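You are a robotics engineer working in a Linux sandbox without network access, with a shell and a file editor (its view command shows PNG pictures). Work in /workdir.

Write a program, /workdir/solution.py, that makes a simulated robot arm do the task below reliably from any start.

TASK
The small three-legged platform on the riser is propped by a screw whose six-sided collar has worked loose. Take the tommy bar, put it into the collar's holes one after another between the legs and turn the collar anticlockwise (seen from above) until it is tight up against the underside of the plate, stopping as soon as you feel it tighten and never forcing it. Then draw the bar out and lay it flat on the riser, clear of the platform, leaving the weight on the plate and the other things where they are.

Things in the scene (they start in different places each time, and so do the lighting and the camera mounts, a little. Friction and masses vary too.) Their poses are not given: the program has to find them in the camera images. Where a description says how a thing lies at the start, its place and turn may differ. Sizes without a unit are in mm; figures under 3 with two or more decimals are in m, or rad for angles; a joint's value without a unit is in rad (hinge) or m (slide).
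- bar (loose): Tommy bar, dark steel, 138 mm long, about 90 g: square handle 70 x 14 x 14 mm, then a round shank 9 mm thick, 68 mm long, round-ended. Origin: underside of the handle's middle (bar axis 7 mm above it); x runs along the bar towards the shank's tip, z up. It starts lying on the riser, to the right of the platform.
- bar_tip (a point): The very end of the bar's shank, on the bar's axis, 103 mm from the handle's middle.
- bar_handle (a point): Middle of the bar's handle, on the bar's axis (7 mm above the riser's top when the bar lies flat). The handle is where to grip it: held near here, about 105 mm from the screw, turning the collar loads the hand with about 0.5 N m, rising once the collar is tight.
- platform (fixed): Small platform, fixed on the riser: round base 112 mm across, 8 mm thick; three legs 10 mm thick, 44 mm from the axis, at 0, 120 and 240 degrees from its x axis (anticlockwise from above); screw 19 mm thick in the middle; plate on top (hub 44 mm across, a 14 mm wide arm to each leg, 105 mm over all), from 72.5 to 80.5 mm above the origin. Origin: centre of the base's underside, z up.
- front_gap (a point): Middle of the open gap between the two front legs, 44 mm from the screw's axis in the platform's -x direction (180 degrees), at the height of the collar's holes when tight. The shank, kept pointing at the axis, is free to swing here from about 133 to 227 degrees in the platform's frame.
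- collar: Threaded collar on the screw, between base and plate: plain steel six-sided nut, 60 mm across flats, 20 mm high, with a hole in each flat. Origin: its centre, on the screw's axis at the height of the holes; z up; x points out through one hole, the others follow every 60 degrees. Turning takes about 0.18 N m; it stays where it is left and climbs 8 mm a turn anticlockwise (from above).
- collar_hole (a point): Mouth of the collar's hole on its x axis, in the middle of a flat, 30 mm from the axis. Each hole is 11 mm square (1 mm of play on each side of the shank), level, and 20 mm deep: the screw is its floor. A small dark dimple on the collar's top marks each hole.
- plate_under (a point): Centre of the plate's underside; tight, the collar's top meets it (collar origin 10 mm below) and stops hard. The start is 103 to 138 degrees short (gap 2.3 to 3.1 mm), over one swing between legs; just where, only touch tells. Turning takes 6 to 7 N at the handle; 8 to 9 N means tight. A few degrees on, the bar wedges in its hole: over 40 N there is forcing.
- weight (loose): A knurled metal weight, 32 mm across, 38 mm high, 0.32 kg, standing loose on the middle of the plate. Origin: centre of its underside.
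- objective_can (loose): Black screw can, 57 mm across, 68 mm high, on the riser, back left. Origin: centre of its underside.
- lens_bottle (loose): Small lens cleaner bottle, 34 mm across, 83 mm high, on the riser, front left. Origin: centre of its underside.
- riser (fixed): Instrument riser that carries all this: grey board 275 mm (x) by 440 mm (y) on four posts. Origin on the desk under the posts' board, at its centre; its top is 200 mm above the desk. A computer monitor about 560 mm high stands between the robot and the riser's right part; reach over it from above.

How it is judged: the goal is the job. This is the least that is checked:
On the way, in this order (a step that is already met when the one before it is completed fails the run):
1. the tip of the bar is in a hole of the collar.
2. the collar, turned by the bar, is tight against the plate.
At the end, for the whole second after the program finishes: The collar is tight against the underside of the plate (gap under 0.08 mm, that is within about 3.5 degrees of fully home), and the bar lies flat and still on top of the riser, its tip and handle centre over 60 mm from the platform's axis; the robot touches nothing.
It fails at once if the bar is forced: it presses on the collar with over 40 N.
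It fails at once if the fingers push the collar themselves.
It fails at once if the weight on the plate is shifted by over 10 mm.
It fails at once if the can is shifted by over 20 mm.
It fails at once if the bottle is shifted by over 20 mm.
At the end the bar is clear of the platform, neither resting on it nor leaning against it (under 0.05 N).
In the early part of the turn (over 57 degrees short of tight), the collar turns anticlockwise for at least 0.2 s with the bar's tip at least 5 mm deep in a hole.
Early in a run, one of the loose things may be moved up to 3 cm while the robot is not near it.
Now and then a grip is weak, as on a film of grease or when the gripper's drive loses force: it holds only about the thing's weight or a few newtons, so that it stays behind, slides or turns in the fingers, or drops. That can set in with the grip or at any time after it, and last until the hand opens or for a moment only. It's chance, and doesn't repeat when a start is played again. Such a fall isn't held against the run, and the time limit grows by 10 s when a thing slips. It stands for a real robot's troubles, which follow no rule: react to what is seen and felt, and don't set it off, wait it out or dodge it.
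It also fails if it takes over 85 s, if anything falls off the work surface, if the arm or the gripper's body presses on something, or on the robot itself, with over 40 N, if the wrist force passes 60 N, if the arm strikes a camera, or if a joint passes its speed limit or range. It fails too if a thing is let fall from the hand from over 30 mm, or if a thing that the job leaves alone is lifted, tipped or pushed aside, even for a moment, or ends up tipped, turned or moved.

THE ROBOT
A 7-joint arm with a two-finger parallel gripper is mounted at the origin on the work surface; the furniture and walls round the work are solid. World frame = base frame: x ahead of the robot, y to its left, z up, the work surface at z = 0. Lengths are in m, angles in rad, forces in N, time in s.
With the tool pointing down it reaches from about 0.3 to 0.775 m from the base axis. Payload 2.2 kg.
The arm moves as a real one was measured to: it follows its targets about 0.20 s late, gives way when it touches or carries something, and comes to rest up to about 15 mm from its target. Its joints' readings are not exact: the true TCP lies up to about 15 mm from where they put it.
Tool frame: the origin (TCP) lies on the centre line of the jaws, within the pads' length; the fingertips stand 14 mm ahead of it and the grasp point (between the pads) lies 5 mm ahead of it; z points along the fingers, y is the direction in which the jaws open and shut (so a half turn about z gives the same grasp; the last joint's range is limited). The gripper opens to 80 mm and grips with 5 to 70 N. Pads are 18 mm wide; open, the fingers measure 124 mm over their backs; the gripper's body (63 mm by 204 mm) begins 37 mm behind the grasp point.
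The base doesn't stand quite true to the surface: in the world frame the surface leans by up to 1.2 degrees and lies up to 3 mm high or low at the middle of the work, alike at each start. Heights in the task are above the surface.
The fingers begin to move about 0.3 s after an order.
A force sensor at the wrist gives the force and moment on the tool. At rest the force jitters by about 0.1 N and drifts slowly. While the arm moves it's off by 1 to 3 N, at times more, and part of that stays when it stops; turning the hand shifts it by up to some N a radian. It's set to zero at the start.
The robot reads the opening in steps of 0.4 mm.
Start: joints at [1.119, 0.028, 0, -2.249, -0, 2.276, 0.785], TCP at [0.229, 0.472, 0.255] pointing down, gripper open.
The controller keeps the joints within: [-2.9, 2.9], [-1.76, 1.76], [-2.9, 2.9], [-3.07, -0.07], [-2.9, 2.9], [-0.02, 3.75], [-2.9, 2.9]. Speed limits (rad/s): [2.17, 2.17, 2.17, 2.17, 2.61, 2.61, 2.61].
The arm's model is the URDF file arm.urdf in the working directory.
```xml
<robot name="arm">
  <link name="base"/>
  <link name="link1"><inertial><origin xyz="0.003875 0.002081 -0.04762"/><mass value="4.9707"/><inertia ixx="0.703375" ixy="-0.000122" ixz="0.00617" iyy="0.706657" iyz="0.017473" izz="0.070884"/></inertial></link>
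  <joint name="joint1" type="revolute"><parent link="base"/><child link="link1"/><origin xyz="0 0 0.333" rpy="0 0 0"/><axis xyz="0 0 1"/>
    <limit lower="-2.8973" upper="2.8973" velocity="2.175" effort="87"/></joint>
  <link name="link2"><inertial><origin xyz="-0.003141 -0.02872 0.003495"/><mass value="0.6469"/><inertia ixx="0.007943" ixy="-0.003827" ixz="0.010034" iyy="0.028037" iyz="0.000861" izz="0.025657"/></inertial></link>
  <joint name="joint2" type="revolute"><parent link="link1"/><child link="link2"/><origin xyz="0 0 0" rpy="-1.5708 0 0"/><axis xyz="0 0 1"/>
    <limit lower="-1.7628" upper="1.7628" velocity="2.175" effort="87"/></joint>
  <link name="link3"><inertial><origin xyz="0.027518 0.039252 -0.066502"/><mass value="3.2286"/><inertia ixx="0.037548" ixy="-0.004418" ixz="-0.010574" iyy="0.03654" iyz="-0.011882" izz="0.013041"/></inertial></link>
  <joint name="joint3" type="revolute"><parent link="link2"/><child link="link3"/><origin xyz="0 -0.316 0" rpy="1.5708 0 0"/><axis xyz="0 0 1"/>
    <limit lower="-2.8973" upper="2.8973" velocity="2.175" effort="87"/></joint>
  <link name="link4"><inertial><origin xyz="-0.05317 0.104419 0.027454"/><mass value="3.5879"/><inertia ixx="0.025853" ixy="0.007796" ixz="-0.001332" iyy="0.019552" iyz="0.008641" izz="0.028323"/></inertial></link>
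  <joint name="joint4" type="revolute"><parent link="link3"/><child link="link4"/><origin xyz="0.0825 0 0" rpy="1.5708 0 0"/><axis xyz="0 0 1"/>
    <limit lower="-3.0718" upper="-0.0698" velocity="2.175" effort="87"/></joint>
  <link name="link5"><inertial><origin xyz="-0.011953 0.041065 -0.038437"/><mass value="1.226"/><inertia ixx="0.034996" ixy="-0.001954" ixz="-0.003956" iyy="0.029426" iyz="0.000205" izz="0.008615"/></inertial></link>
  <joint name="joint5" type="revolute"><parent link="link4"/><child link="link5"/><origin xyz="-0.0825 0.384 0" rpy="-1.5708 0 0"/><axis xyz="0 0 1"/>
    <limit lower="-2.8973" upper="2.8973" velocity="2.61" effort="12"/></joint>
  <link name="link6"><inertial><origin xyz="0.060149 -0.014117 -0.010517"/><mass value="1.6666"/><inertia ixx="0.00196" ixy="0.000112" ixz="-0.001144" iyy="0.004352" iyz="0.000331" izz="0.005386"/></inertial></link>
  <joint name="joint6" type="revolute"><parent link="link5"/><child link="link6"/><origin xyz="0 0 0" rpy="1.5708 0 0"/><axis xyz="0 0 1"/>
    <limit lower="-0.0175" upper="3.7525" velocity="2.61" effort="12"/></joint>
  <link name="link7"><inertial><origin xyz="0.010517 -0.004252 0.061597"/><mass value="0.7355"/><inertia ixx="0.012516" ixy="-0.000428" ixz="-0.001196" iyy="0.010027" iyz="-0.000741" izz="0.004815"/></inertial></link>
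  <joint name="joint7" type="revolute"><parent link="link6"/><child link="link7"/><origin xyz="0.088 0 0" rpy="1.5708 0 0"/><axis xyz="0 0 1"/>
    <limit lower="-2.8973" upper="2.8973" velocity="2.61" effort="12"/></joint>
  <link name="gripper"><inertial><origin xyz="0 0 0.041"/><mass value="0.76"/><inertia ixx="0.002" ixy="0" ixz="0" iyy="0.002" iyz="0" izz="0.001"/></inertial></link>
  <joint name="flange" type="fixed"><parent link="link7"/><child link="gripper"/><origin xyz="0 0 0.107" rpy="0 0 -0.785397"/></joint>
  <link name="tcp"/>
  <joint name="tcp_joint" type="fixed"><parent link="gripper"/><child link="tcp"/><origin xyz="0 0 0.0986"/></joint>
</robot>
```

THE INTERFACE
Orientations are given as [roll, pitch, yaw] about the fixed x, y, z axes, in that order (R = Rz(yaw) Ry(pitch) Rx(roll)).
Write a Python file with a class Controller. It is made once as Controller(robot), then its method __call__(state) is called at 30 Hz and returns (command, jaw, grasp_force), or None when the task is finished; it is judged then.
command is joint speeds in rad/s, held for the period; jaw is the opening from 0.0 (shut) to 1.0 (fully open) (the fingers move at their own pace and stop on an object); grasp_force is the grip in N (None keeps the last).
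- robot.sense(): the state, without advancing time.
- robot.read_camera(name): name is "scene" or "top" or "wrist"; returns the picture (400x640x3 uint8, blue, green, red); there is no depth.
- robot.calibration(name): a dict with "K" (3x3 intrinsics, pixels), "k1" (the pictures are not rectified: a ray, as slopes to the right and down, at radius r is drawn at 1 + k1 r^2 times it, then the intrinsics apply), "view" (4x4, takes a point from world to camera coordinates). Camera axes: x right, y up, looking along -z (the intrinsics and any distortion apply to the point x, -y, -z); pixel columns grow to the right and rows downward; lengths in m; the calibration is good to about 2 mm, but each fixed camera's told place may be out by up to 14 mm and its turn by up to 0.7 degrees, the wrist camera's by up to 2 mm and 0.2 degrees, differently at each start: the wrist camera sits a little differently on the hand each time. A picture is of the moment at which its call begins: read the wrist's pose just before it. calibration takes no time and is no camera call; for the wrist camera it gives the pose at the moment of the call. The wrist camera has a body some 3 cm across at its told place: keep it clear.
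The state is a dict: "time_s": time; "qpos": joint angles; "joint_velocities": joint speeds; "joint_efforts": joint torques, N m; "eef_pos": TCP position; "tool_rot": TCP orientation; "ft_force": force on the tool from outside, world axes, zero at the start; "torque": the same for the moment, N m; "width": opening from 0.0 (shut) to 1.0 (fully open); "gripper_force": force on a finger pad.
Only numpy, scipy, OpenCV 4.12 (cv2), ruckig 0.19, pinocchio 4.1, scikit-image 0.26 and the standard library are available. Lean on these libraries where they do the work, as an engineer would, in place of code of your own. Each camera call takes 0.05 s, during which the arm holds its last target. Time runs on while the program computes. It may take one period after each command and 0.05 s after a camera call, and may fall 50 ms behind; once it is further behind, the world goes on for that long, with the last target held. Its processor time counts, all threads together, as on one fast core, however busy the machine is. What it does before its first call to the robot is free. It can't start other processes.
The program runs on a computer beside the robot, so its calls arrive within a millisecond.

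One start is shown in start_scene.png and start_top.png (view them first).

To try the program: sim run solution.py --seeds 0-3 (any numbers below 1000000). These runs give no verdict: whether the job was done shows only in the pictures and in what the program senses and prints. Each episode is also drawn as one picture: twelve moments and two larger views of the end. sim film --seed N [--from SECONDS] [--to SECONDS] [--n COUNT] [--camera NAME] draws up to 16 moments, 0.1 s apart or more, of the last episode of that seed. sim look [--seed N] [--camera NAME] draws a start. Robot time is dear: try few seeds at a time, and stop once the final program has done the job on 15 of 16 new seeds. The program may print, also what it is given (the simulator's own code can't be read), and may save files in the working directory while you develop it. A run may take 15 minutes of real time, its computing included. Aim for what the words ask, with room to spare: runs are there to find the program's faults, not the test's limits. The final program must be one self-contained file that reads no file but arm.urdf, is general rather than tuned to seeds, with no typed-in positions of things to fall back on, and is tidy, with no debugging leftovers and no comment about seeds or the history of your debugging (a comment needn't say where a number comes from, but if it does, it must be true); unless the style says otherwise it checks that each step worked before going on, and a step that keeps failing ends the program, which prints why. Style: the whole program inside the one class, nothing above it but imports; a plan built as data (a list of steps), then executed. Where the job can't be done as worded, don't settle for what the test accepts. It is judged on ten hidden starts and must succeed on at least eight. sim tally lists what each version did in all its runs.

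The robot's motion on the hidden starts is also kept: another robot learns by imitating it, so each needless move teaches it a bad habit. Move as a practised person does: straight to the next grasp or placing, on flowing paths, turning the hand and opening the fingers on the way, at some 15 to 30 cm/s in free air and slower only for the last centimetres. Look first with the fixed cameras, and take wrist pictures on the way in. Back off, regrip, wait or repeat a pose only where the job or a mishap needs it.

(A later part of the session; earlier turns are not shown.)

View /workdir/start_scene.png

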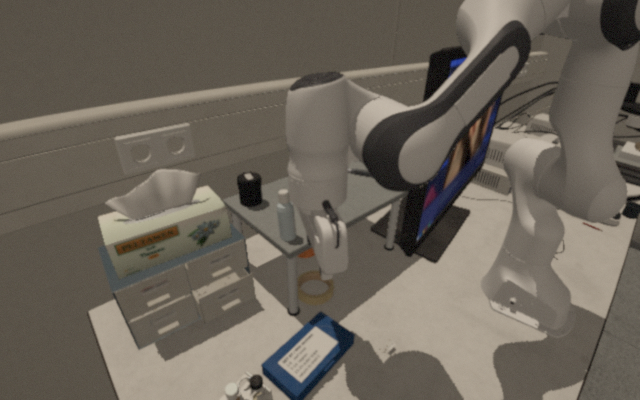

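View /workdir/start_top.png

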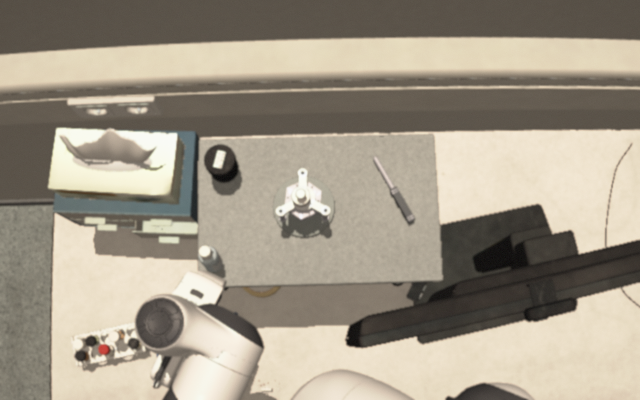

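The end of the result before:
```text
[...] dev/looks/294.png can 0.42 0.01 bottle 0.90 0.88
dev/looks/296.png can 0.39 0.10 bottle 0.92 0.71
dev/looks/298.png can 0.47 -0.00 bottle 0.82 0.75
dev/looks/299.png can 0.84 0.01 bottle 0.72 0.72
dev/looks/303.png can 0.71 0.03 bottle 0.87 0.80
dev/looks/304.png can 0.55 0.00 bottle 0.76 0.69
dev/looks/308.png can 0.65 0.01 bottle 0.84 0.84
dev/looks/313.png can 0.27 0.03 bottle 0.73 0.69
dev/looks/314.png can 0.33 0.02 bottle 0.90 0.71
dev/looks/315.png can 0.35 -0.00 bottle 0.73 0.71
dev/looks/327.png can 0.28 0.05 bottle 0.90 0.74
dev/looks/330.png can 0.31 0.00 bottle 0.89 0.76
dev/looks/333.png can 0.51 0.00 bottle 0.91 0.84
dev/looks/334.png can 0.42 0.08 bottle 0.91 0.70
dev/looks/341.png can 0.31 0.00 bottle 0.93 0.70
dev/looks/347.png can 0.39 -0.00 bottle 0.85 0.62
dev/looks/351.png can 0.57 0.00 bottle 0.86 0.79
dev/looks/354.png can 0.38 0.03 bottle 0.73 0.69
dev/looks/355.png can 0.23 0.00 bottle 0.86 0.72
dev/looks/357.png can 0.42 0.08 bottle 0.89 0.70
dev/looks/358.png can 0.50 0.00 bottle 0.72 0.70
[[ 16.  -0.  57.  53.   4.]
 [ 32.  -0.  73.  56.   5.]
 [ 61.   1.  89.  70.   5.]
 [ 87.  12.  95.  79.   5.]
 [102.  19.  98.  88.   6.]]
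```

```bash
cd /workdir && cat > dev/a59.py <<'EOF'
exec(open('dev/a58.py').read().split("F=[")[0])
A=[];B=[];Z=[]
for f,cl,bar,loose,_,_ in pickle.load(open('dev/starts2.pkl','rb'))[::2]:
    c=C(None);im=cv2.imread(f);v=c.View(cv2.cvtColor(im,6).astype(np.float32),cal['K'],cal['k1'],pin.SE3(np.diag([1.,-1,-1,1])@cal['view']))
    p=c._plan_view(v,np.r_[cl[15:17]+loose['bottle'],.283],.035,.0005)[0];A.append(np.uint8(np.exp(p[::-1,::-1].T)-8))
cv2.imwrite('dev/w.png',np.vstack([np.hstack(A[10*i:10*i+10]) for i in range(len(A)//10)]))
EOF
python -m dev.a59
```

View /workdir/dev/w.png

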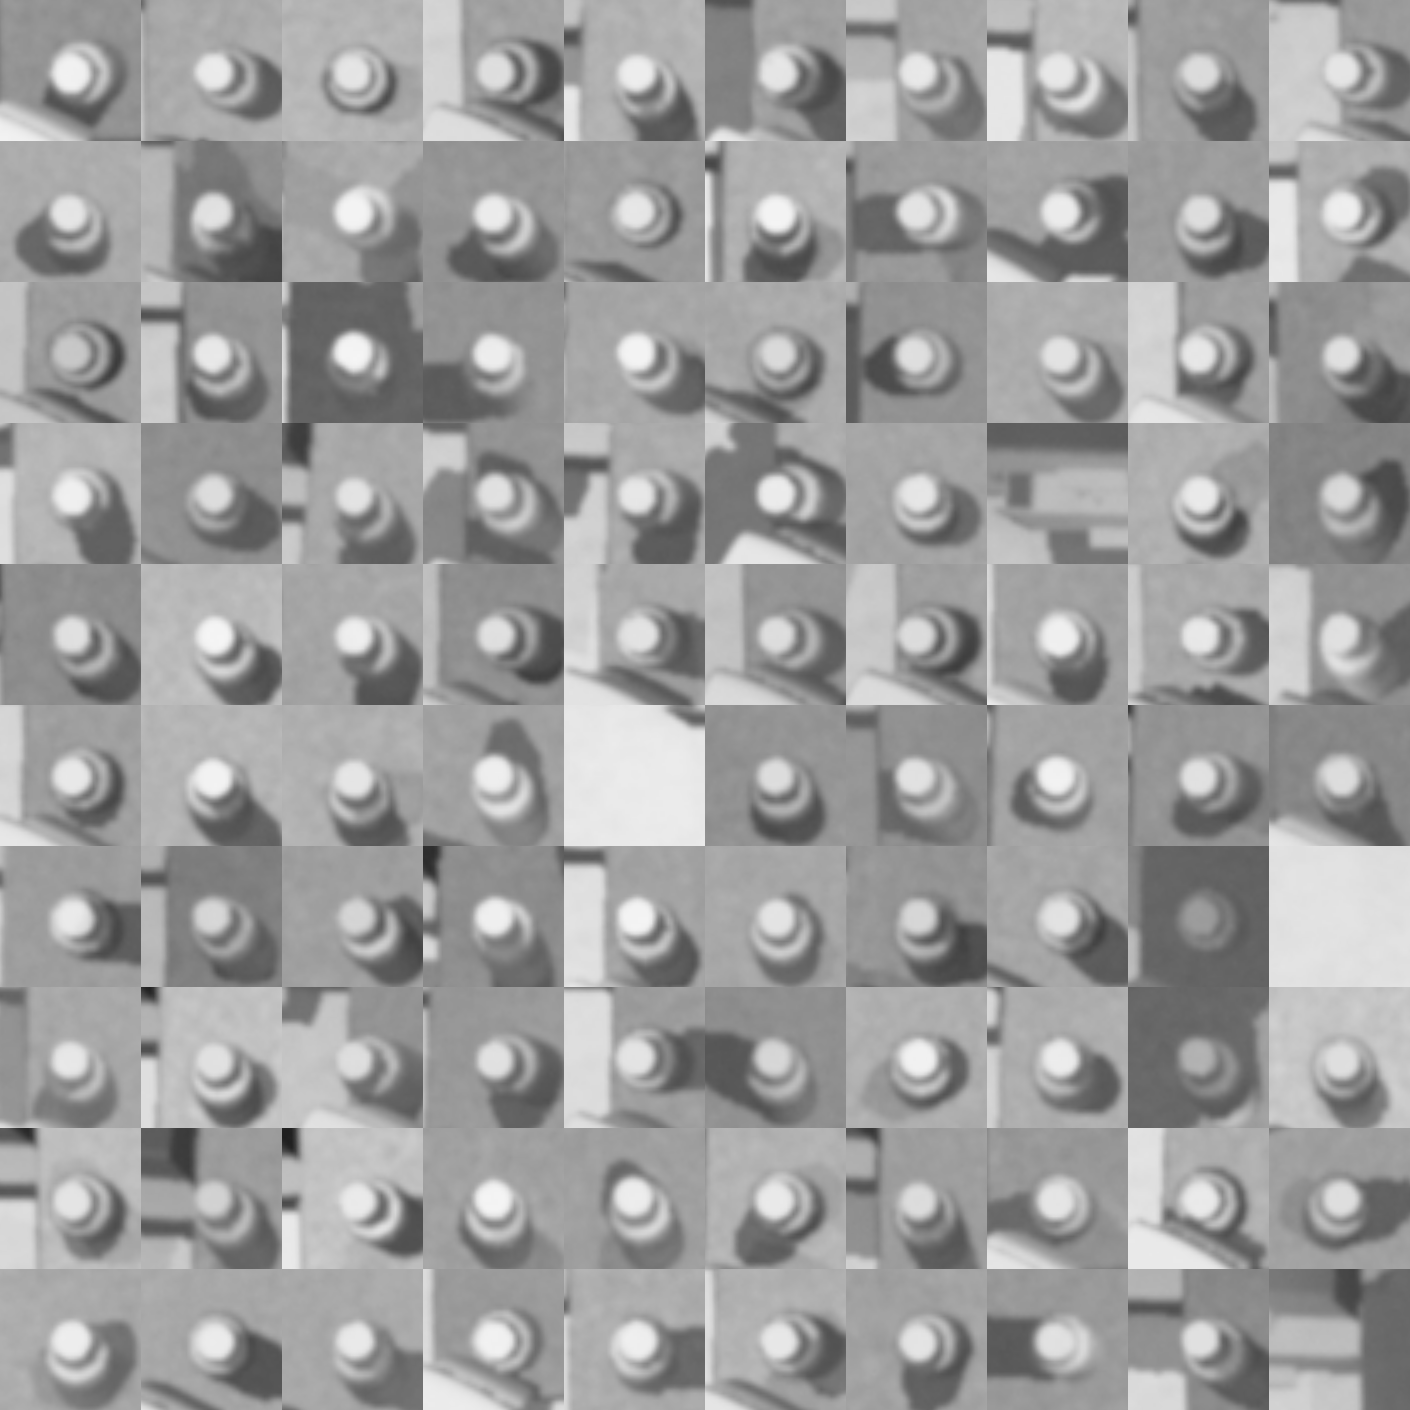

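```bash
cd /workdir && cat > dev/e54.py <<'EOF'
from dev.ed import Ed
e=Ed()
e.between('    def _find_can(self','''    @staticmethod
    def _under_camera''','''    @staticmethod
    def _round_about(image, radius):
        """For each pixel, the image's values at sixteen points on a circle about it."""
        offsets = radius * np.exp(-2j * np.pi * np.arange(16) / 16)
        return np.array([np.roll(image, (round(offset.imag), round(offset.real)), (0, 1)) for offset in offsets])

    @staticmethod
    def _peak(score, least, to_work):
        """The place of the score's highest hill, or None if it is not as high as least."""
        if score.max() < least:
            return None
        hills = cv2.connectedComponents(np.uint8(score > 0.85 * score.max()))[1]
        rows, cols = np.nonzero(hills == hills.flat[score.argmax()])
        return to_work(cols.mean(), rows.mean())[:2]

    def _find_can(self, view, near, half):
        """The can, as a disc that is black all round, with a light label in it and lighter ground about it."""
        image, _, to_work = self._plan_view(view, np.r_[near, self.RISER_TOP + 0.066], half + 0.04, 0.002)
        rim, ground = (np.sort(self._round_about(image, radius), axis=0) for radius in (12, 19))
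        score = np.minimum(cv2.blur(image, (7, 7)), ground[6]) - rim[-4:].mean(axis=0)
        return self._peak(np.pad(score[20:-20, 20:-20], 20), 0.25, to_work)

    def _find_bottle(self, view, near, half, others):
        """The bottle, by its evenly white, round cap; others are the places and radii of things that it is not."""
        image, _, to_work = self._plan_view(view, np.r_[near, self.RISER_TOP + 0.083], half + 0.013, 0.001)
        cap = self._round_about(image, 6.5)
        edge = np.clip((cap - self._round_about(image, 12)) / 0.1, -1, 1).mean(axis=0)
        score = edge - 4 * np.abs(cap - image).mean(axis=0)
        places = to_work(*np.indices(score.shape)[::-1])[..., :2]
        for place, radius in others:
            score[np.linalg.norm(places - place, axis=-1) < radius] = 0
        return self._peak(np.pad(score[13:-13, 13:-13], 13), 0.45, to_work)

''')
e.between('        others = [axis + 0.7','        near, half = (self.loose["bottle"]','''        others = [(axis, 0.062)] + ([(axis + self.loose["can"], 0.035)] if "can" in self.loose else [])
''')
e.save()
s=open('dev/a58.py').read()
i=s.index('src=src.replace(');j=s.index('g={}')
s=s[:i]+'''src=src.replace("        if score.max() < least:","        s2=score.copy();row,col=np.unravel_index(score.argmax(),score.shape);s2[max(row-20,0):row+20,max(col-20,0):col+20]=-1;SC.append((score.max(),s2.max()))\\n        if score.max() < least:")
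SC=[]
'''+s[j:].replace('g={}','g={"SC":SC}').replace("    S.append((c.cs","    (c.cs,c.cs2),(c.bs,c.bs2)=SC[-2:];S.append((c.cs").replace("c.cs<.45 or c.cs2>.25 or c.bs<.5 or c.bs2>c.bs-.1","c.cs<.35 or c.cs2>.2 or c.bs<.6 or c.bs2>c.bs-.15")
open('dev/a58.py','w').write(s)
EOF
python -m dev.e54; python -m dev.a58
```

```text
pics/look_2.png can 0.86 0.20 bottle 0.92 0.76
pics/look_4.png can 0.84 0.00 bottle 0.69 0.66
pics/look_9.png can 0.32 0.02 bottle 0.93 0.74
pics/look_20.png can 0.42 0.10 bottle 0.85 0.75
pics/look_21.png can 0.56 0.03 bottle 0.92 0.79
pics/look_23.png can 0.79 0.09 bottle 0.91 0.81
pics/look_25.png can 0.69 0.00 bottle 0.94 0.88
pics/look_26.png can 0.92 0.01 bottle 0.88 0.78
pics/look_27.png can 0.71 0.00 bottle 0.91 0.77
pics/look_28.png can 0.31 0.00 bottle 0.96 0.74
pics/look_30.png can 0.74 0.01 bottle 0.90 0.76
pics/look_32.png can 1.06 0.03 bottle 0.92 0.77
dev/looks/201.png can 1.08 0.01 bottle 0.89 0.75
dev/looks/209.png can 0.52 0.06 bottle 0.88 0.74
dev/looks/210.png can 1.04 0.01 bottle 0.89 0.74
dev/looks/211.png can 0.89 0.01 bottle 0.93 0.80
dev/looks/213.png can 0.56 0.00 bottle 0.89 0.76
dev/looks/215.png can 0.31 0.00 bottle 0.93 0.76
dev/looks/216.png can 0.50 0.03 bottle 0.92 0.78
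dev/looks/218.png can 0.65 0.02 bottle 0.87 0.74
dev/looks/220.png can 0.29 0.00 bottle 0.93 0.77
dev/looks/221.png can 0.81 0.00 bottle 0.85 0.76
dev/looks/225.png can 0.92 0.01 bottle 0.88 0.75
dev/looks/241.png can 0.58 0.01 bottle 0.89 0.74
dev/looks/244.png can 0.84 0.00 bottle 0.90 0.76
dev/looks/248.png can 0.84 0.24 bottle 0.96 0.73
dev/looks/251.png can 1.10 0.04 bottle 0.89 0.77
dev/looks/262.png can 0.25 0.00 bottle 0.94 0.76
dev/looks/265.png can 0.98 0.01 bottle 0.89 0.75
dev/looks/267.png can 0.84 0.01 bottle 0.89 0.78
dev/looks/270.png can 1.03 0.00 bottle 0.86 0.76
dev/looks/277.png can 0.77 0.00 bottle 0.90 0.75
dev/looks/279.png can 0.75 0.01 bottle 0.75 0.66
dev/looks/280.png can 1.00 0.18 bottle 0.89 0.75
dev/looks/281.png can 0.39 0.15 bottle 0.88 0.82
dev/looks/282.png can 0.95 0.02 bottle 0.88 0.75
dev/looks/289.png can 0.48 0.01 bottle 0.90 0.75
dev/looks/292.png can 0.75 0.00 bottle 0.88 0.76
dev/looks/296.png can 0.33 0.03 bottle 0.94 0.73
dev/looks/298.png can 0.43 0.00 bottle 0.89 0.74
dev/looks/299.png can 1.00 0.00 bottle 0.89 0.74
dev/looks/307.png can 0.58 0.02 bottle 0.89 0.75
dev/looks/311.png can 0.57 0.01 bottle 0.90 0.77
dev/looks/313.png can 0.59 0.00 bottle 0.80 0.75
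dev/looks/314.png can 0.33 0.01 bottle 0.93 0.76
dev/looks/315.png can 0.51 0.01 bottle 0.83 0.76
dev/looks/317.png can 0.80 0.00 bottle 0.90 0.76
dev/looks/321.png can 1.00 0.01 bottle 0.88 0.80
dev/looks/327.png can 0.26 0.03 bottle 0.92 0.77
dev/looks/329.png can 0.82 0.05 bottle 0.92 0.87
dev/looks/337.png can 0.82 0.19 bottle 0.89 0.76
dev/looks/341.png can 0.31 0.00 bottle 0.93 0.76
dev/looks/343.png can 0.53 0.02 bottle 0.90 0.77
dev/looks/347.png can 0.28 0.12 bottle 0.89 0.65
dev/looks/352.png can 0.42 0.01 bottle 0.91 0.76
dev/looks/353.png can 0.97 0.00 bottle 0.87 0.77
dev/looks/355.png can 0.31 0.00 bottle 0.86 0.77
dev/looks/359.png can 0.48 0.09 bottle 0.95 0.84
[[ 25.   0.  69.  65.   3.]
 [ 33.   0.  87.  71.   3.]
 [ 78.   1.  93.  75.   3.]
 [104.  11.  95.  78.   3.]
 [110.  24.  97.  88.   5.]]
```

```bash
cd /workdir && sed -i 's/ground\[6\]/ground[10]/' solution.py && cat > dev/a60.py <<'EOF'
s=open('dev/a58.py').read()
s=s.replace("SC.append((score.max(),s2.max()))","SC.append((score.max(),s2.max()));PP.append(to_work(*np.unravel_index(s2.argmax(),s2.shape)[::-1]))").replace('g={"SC":SC}','PP=[];g={"SC":SC,"PP":PP}')
s=s.replace("    for h in c._leg","    cv2.circle(im,P(PP[-1]),10,(0,255,255),2)\n    for h in c._leg").replace("im[105:320,170:480]","im[105:340,130:440]").replace("c.bs2>c.bs-.15","c.bs2>c.bs-.08")
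exec(s)
EOF
python -m dev.a60
```

View /workdir/dev/m0.png

```text
pics/look_2.png can 0.94 0.20 bottle 0.92 0.76
pics/look_4.png can 1.11 0.01 bottle 0.69 0.66
pics/look_11.png can 1.09 0.23 bottle 0.94 0.75
pics/look_25.png can 0.74 0.05 bottle 0.94 0.88
dev/looks/203.png can 0.91 0.30 bottle 0.87 0.72
dev/looks/204.png can 0.98 0.22 bottle 0.94 0.75
dev/looks/217.png can 0.96 0.23 bottle 0.93 0.76
dev/looks/226.png can 0.80 0.23 bottle 0.90 0.75
dev/looks/237.png can 0.99 0.24 bottle 0.97 0.74
dev/looks/241.png can 0.88 0.28 bottle 0.89 0.74
dev/looks/248.png can 0.86 0.25 bottle 0.96 0.73
dev/looks/254.png can 0.75 0.21 bottle 0.97 0.76
dev/looks/255.png can 0.99 0.25 bottle 0.95 0.77
dev/looks/260.png can 0.97 0.26 bottle 0.94 0.73
dev/looks/280.png can 1.11 0.21 bottle 0.89 0.75
dev/looks/281.png can 0.75 0.22 bottle 0.88 0.82
dev/looks/309.png can 1.05 0.20 bottle 0.92 0.74
dev/looks/313.png can 0.77 0.07 bottle 0.80 0.75
dev/looks/315.png can 0.85 0.01 bottle 0.83 0.76
dev/looks/316.png can 0.59 0.39 bottle 0.90 0.73
dev/looks/321.png can 1.02 0.03 bottle 0.88 0.80
dev/looks/329.png can 0.85 0.06 bottle 0.92 0.87
dev/looks/333.png can 0.68 0.21 bottle 0.93 0.75
dev/looks/343.png can 0.54 0.20 bottle 0.90 0.77
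dev/looks/344.png can 1.12 0.24 bottle 0.91 0.75
dev/looks/346.png can 0.81 0.30 bottle 0.95 0.74
dev/looks/359.png can 0.80 0.21 bottle 0.95 0.84
[[ 42.   1.  69.  65.   3.]
 [ 63.   1.  87.  71.   3.]
 [ 91.   7.  93.  75.   3.]
 [109.  23.  95.  78.   3.]
 [117.  39.  97.  88.   5.]]
```

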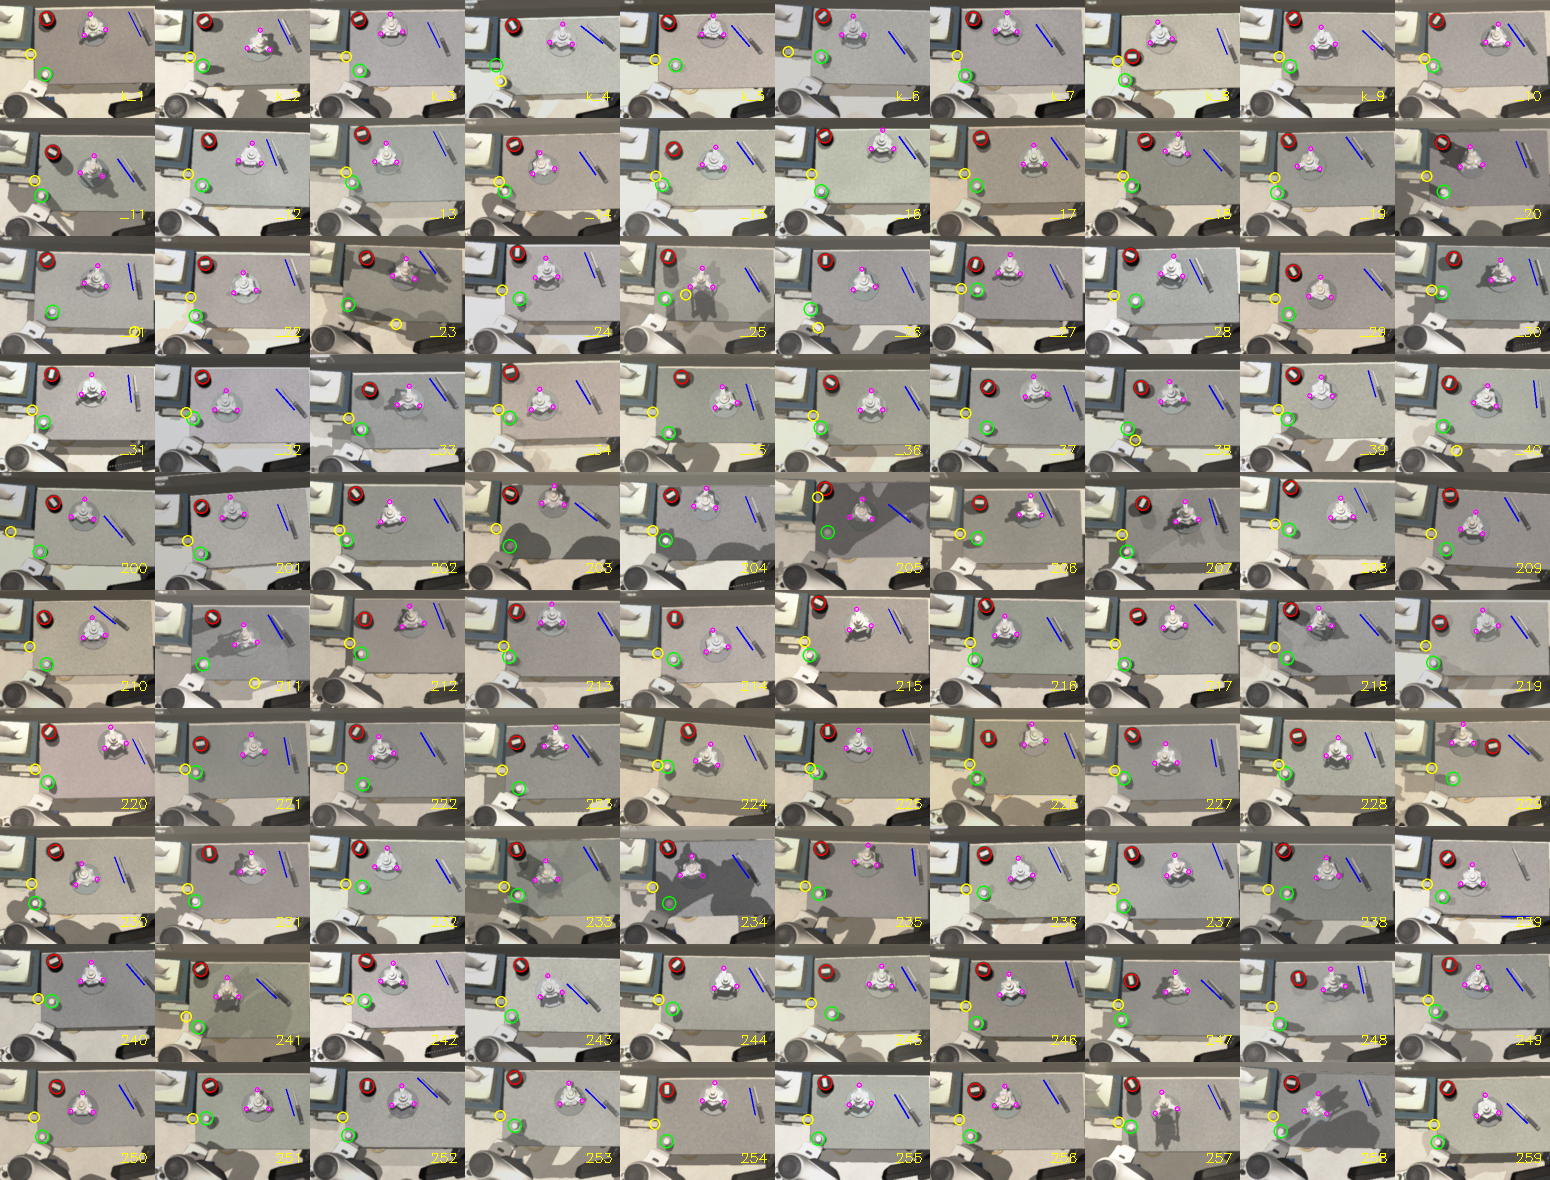

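View /workdir/dev/m1.png

```bash
cd /workdir && python - <<'EOF'
import pickle,numpy as np
np.set_printoptions(precision=0,suppress=True,linewidth=220)
S=pickle.load(open('dev/starts2.pkl','rb'));print(len(S))
B=np.array([[*(s[2][0][:2]*1e3),np.degrees(s[2][1])] for s in S]);print(np.percentile(B,[0,1,3,50,97,99,100],axis=0))
for s,b in zip(S,B):
    if not -10<b[2]<60 or abs(b[0])>105 or not -290<b[1]<-80: print(s[0],b)
for k in('can','bottle'): print(k,np.percentile([s[3][k]*1e3 for s in S if k in s[3]],[0,1,50,99,100],axis=0).T,sum(k in s[3] for s in S))
print(np.percentile([np.degrees(s[1][18]) for s in S],[0,1,50,99,100]))
print(np.percentile([[*(1e3*(s[4][0]+s[1][15:17])),100*s[4][1][0],1e3*(s[5]-s[4][0][0])] for s in S],[0,1,5,50,95,99,100],axis=0))
EOF
```

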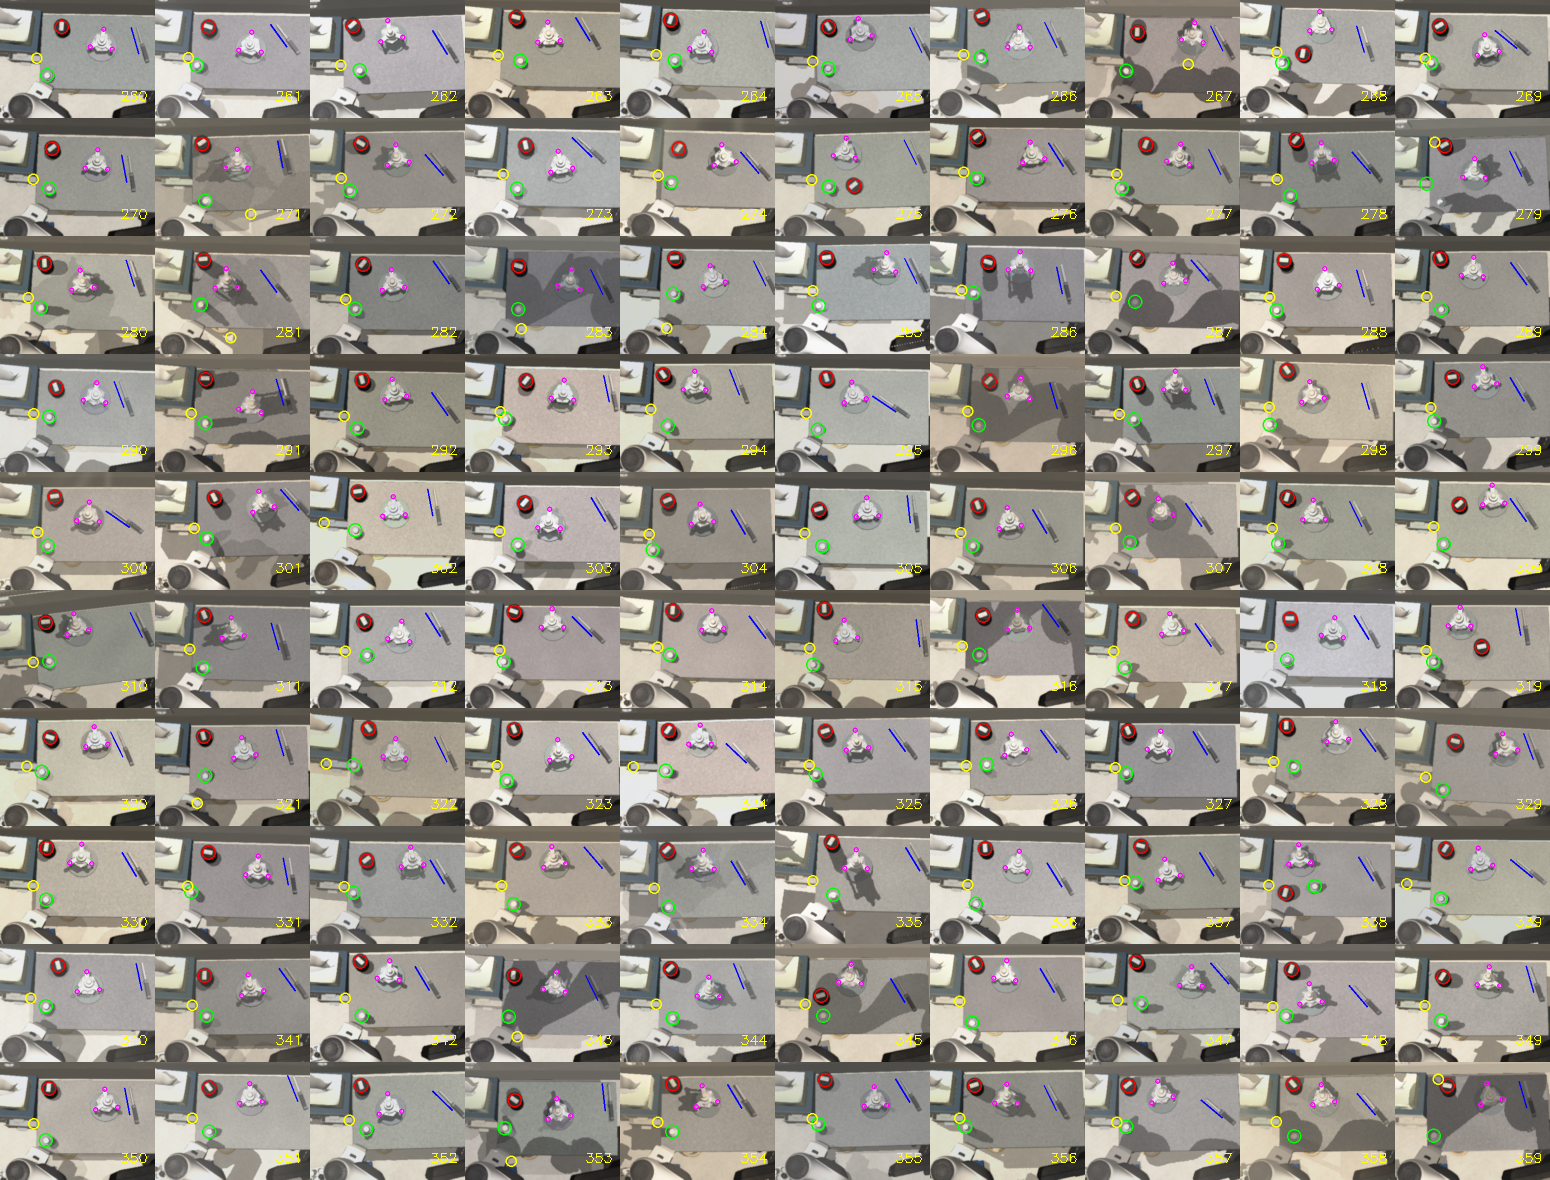

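```text
200
[[-130. -282.  -90.]
 [ -87. -275.    5.]
 [ -76. -255.    5.]
 [ -29. -176.   30.]
 [  17. -120.   50.]
 [  25. -109.   50.]
 [  38.  -99.   55.]]
dev/looks/239.png [-130. -124.  -90.]
can [[-122. -102.   51.   97.  108.]
 [-103.  -32.  123.  204.  224.]] 200
bottle [[-174. -168. -108.  -42.  -34.]
 [ -53.   54.  139.  225.  227.]] 200
[-11. -10.   3.  15.  16.]
[[207. 156.  -6. 164.]
 [210. 210.   0. 363.]
 [213. 212.   3. 367.]
 [232. 227.  10. 378.]
 [251. 243.  19. 393.]
 [257. 246.  20. 398.]
 [275. 402.  21. 399.]]
```

```bash
cd /workdir && cat > dev/a61.py <<'EOF'
import pickle,glob,cv2,numpy as np,pinocchio as pin
from solution import Controller as C
np.set_printoptions(precision=0,suppress=True,linewidth=220)
S=pickle.load(open('dev/starts2.pkl','rb'));bad=[]
for s in S:
    e=1e3*(s[4][0]+s[1][15:17]);d=1e3*(s[5]-s[4][0][0])
    if not 360<d<402 or not 205<e[1]<250 or not -.01<s[4][1][0]<.21: print(s[0],e,100*s[4][1],d);bad.append(s[0])
T=[cv2.imread(f) for f in (bad+['dev/looks/239.png','dev/looks/279.png'])[-6:]];T+=[T[0]*0]*(6-len(T))
cv2.imwrite('dev/w.png',np.vstack([np.hstack(T[:3]),np.hstack(T[3:])]))
EOF
python -m dev.a61
```

View /workdir/dev/w.png

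```text
dev/looks/205.png [247. 213.] [   7. -100.] 163.59974982886547
dev/looks/220.png [275. 402.] [   4. -100.] 331.0068788034676
dev/looks/221.png [218. 238.] [ 21. -98.] 386.0340443560271
dev/looks/224.png [229. 228.] [  -6. -100.] 363.7523984508555
dev/looks/308.png [240. 156.] [ 11. -99.] 370.536362573436
dev/looks/329.png [221. 233.] [  -3. -100.] 369.5470498935299
```

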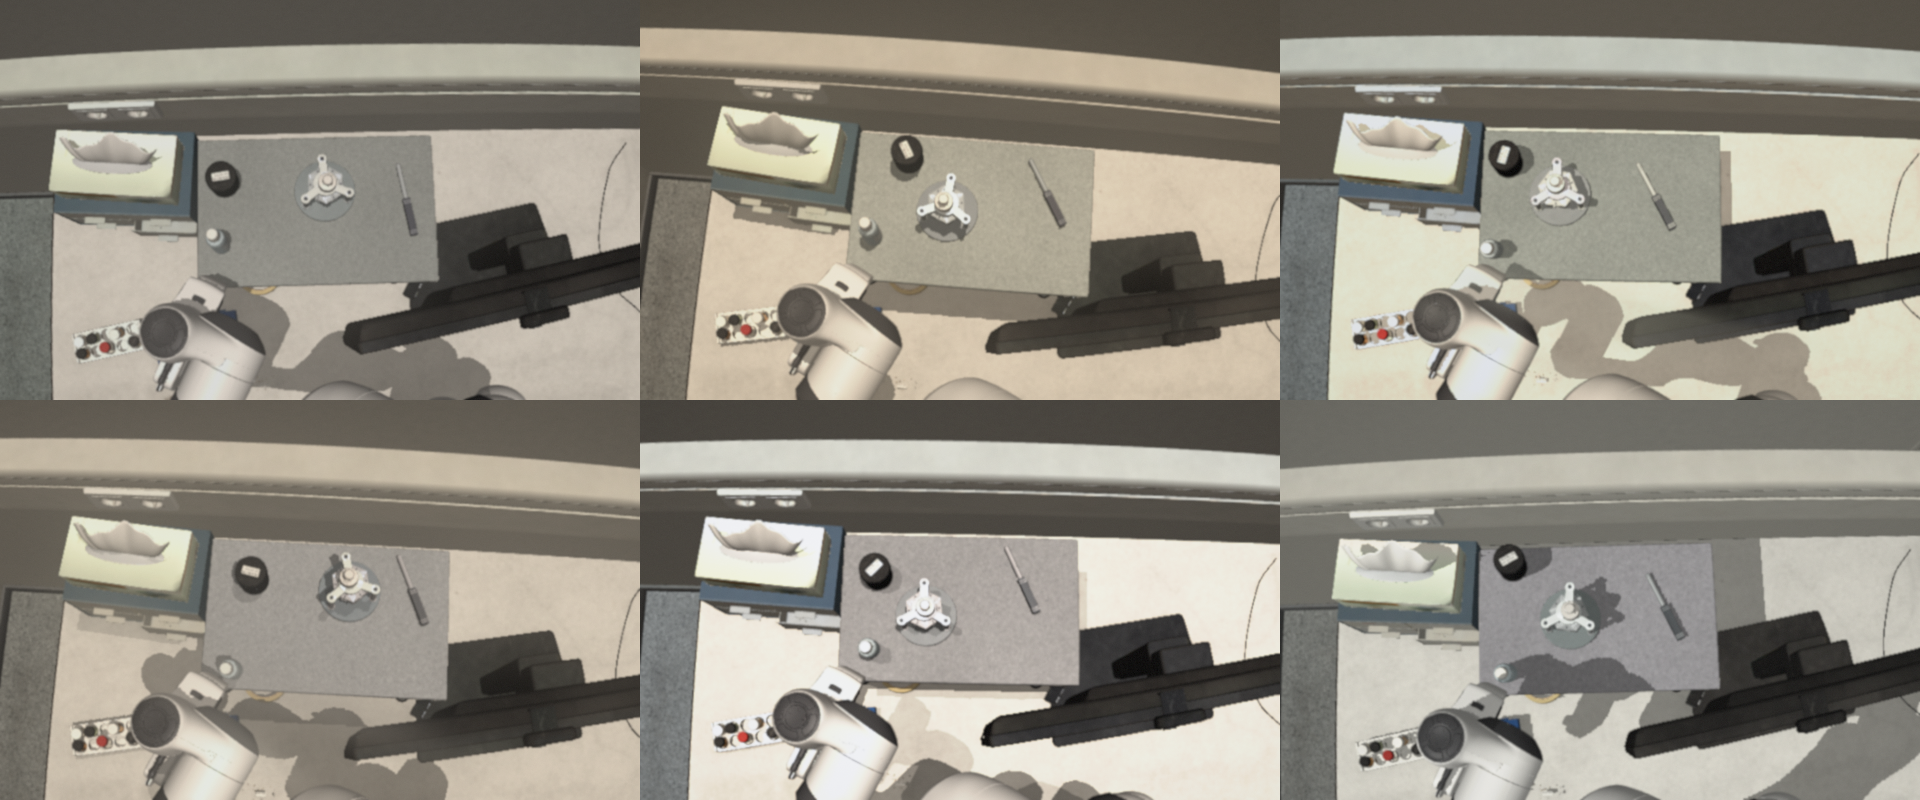

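```bash
cd /workdir && cat > dev/a62.py <<'EOF'
import pickle,glob,cv2,numpy as np,pinocchio as pin
from solution import Controller as C
cal=pickle.load(open(glob.glob('dev/probe_*.pkl')[0],'rb'))['top'][1]
F=['pics/look_%d.png'%k for k in range(1,41)]+sorted(glob.glob('dev/looks/*.png'));A=[]
for f in F:
    c=C(None);im=cv2.imread(f);v=c.View(cv2.cvtColor(im,6).astype(np.float32),cal['K'],cal['k1'],pin.SE3(np.diag([1.,-1,-1,1])@cal['view']))
    p=c._plan_view(v,np.array([.24,.15,.45]),(.07,.15),.002)[0];p=np.uint8(np.clip((p[::-1,::-1].T-3)/2.6*255,0,255)).copy()
    cv2.putText(p,f[-7:-4],(120,68),0,.4,255);A.append(p)
cv2.imwrite('dev/m0.png',np.vstack([np.hstack(A[10*i:10*i+10]) for i in range(20)]))
cv2.imwrite('dev/w.png',np.hstack([cv2.imread('dev/looks/%d.png'%k) for k in (205,220)]))
EOF
python -m dev.a62
```

View /workdir/dev/w.png

View /workdir/dev/m0.png

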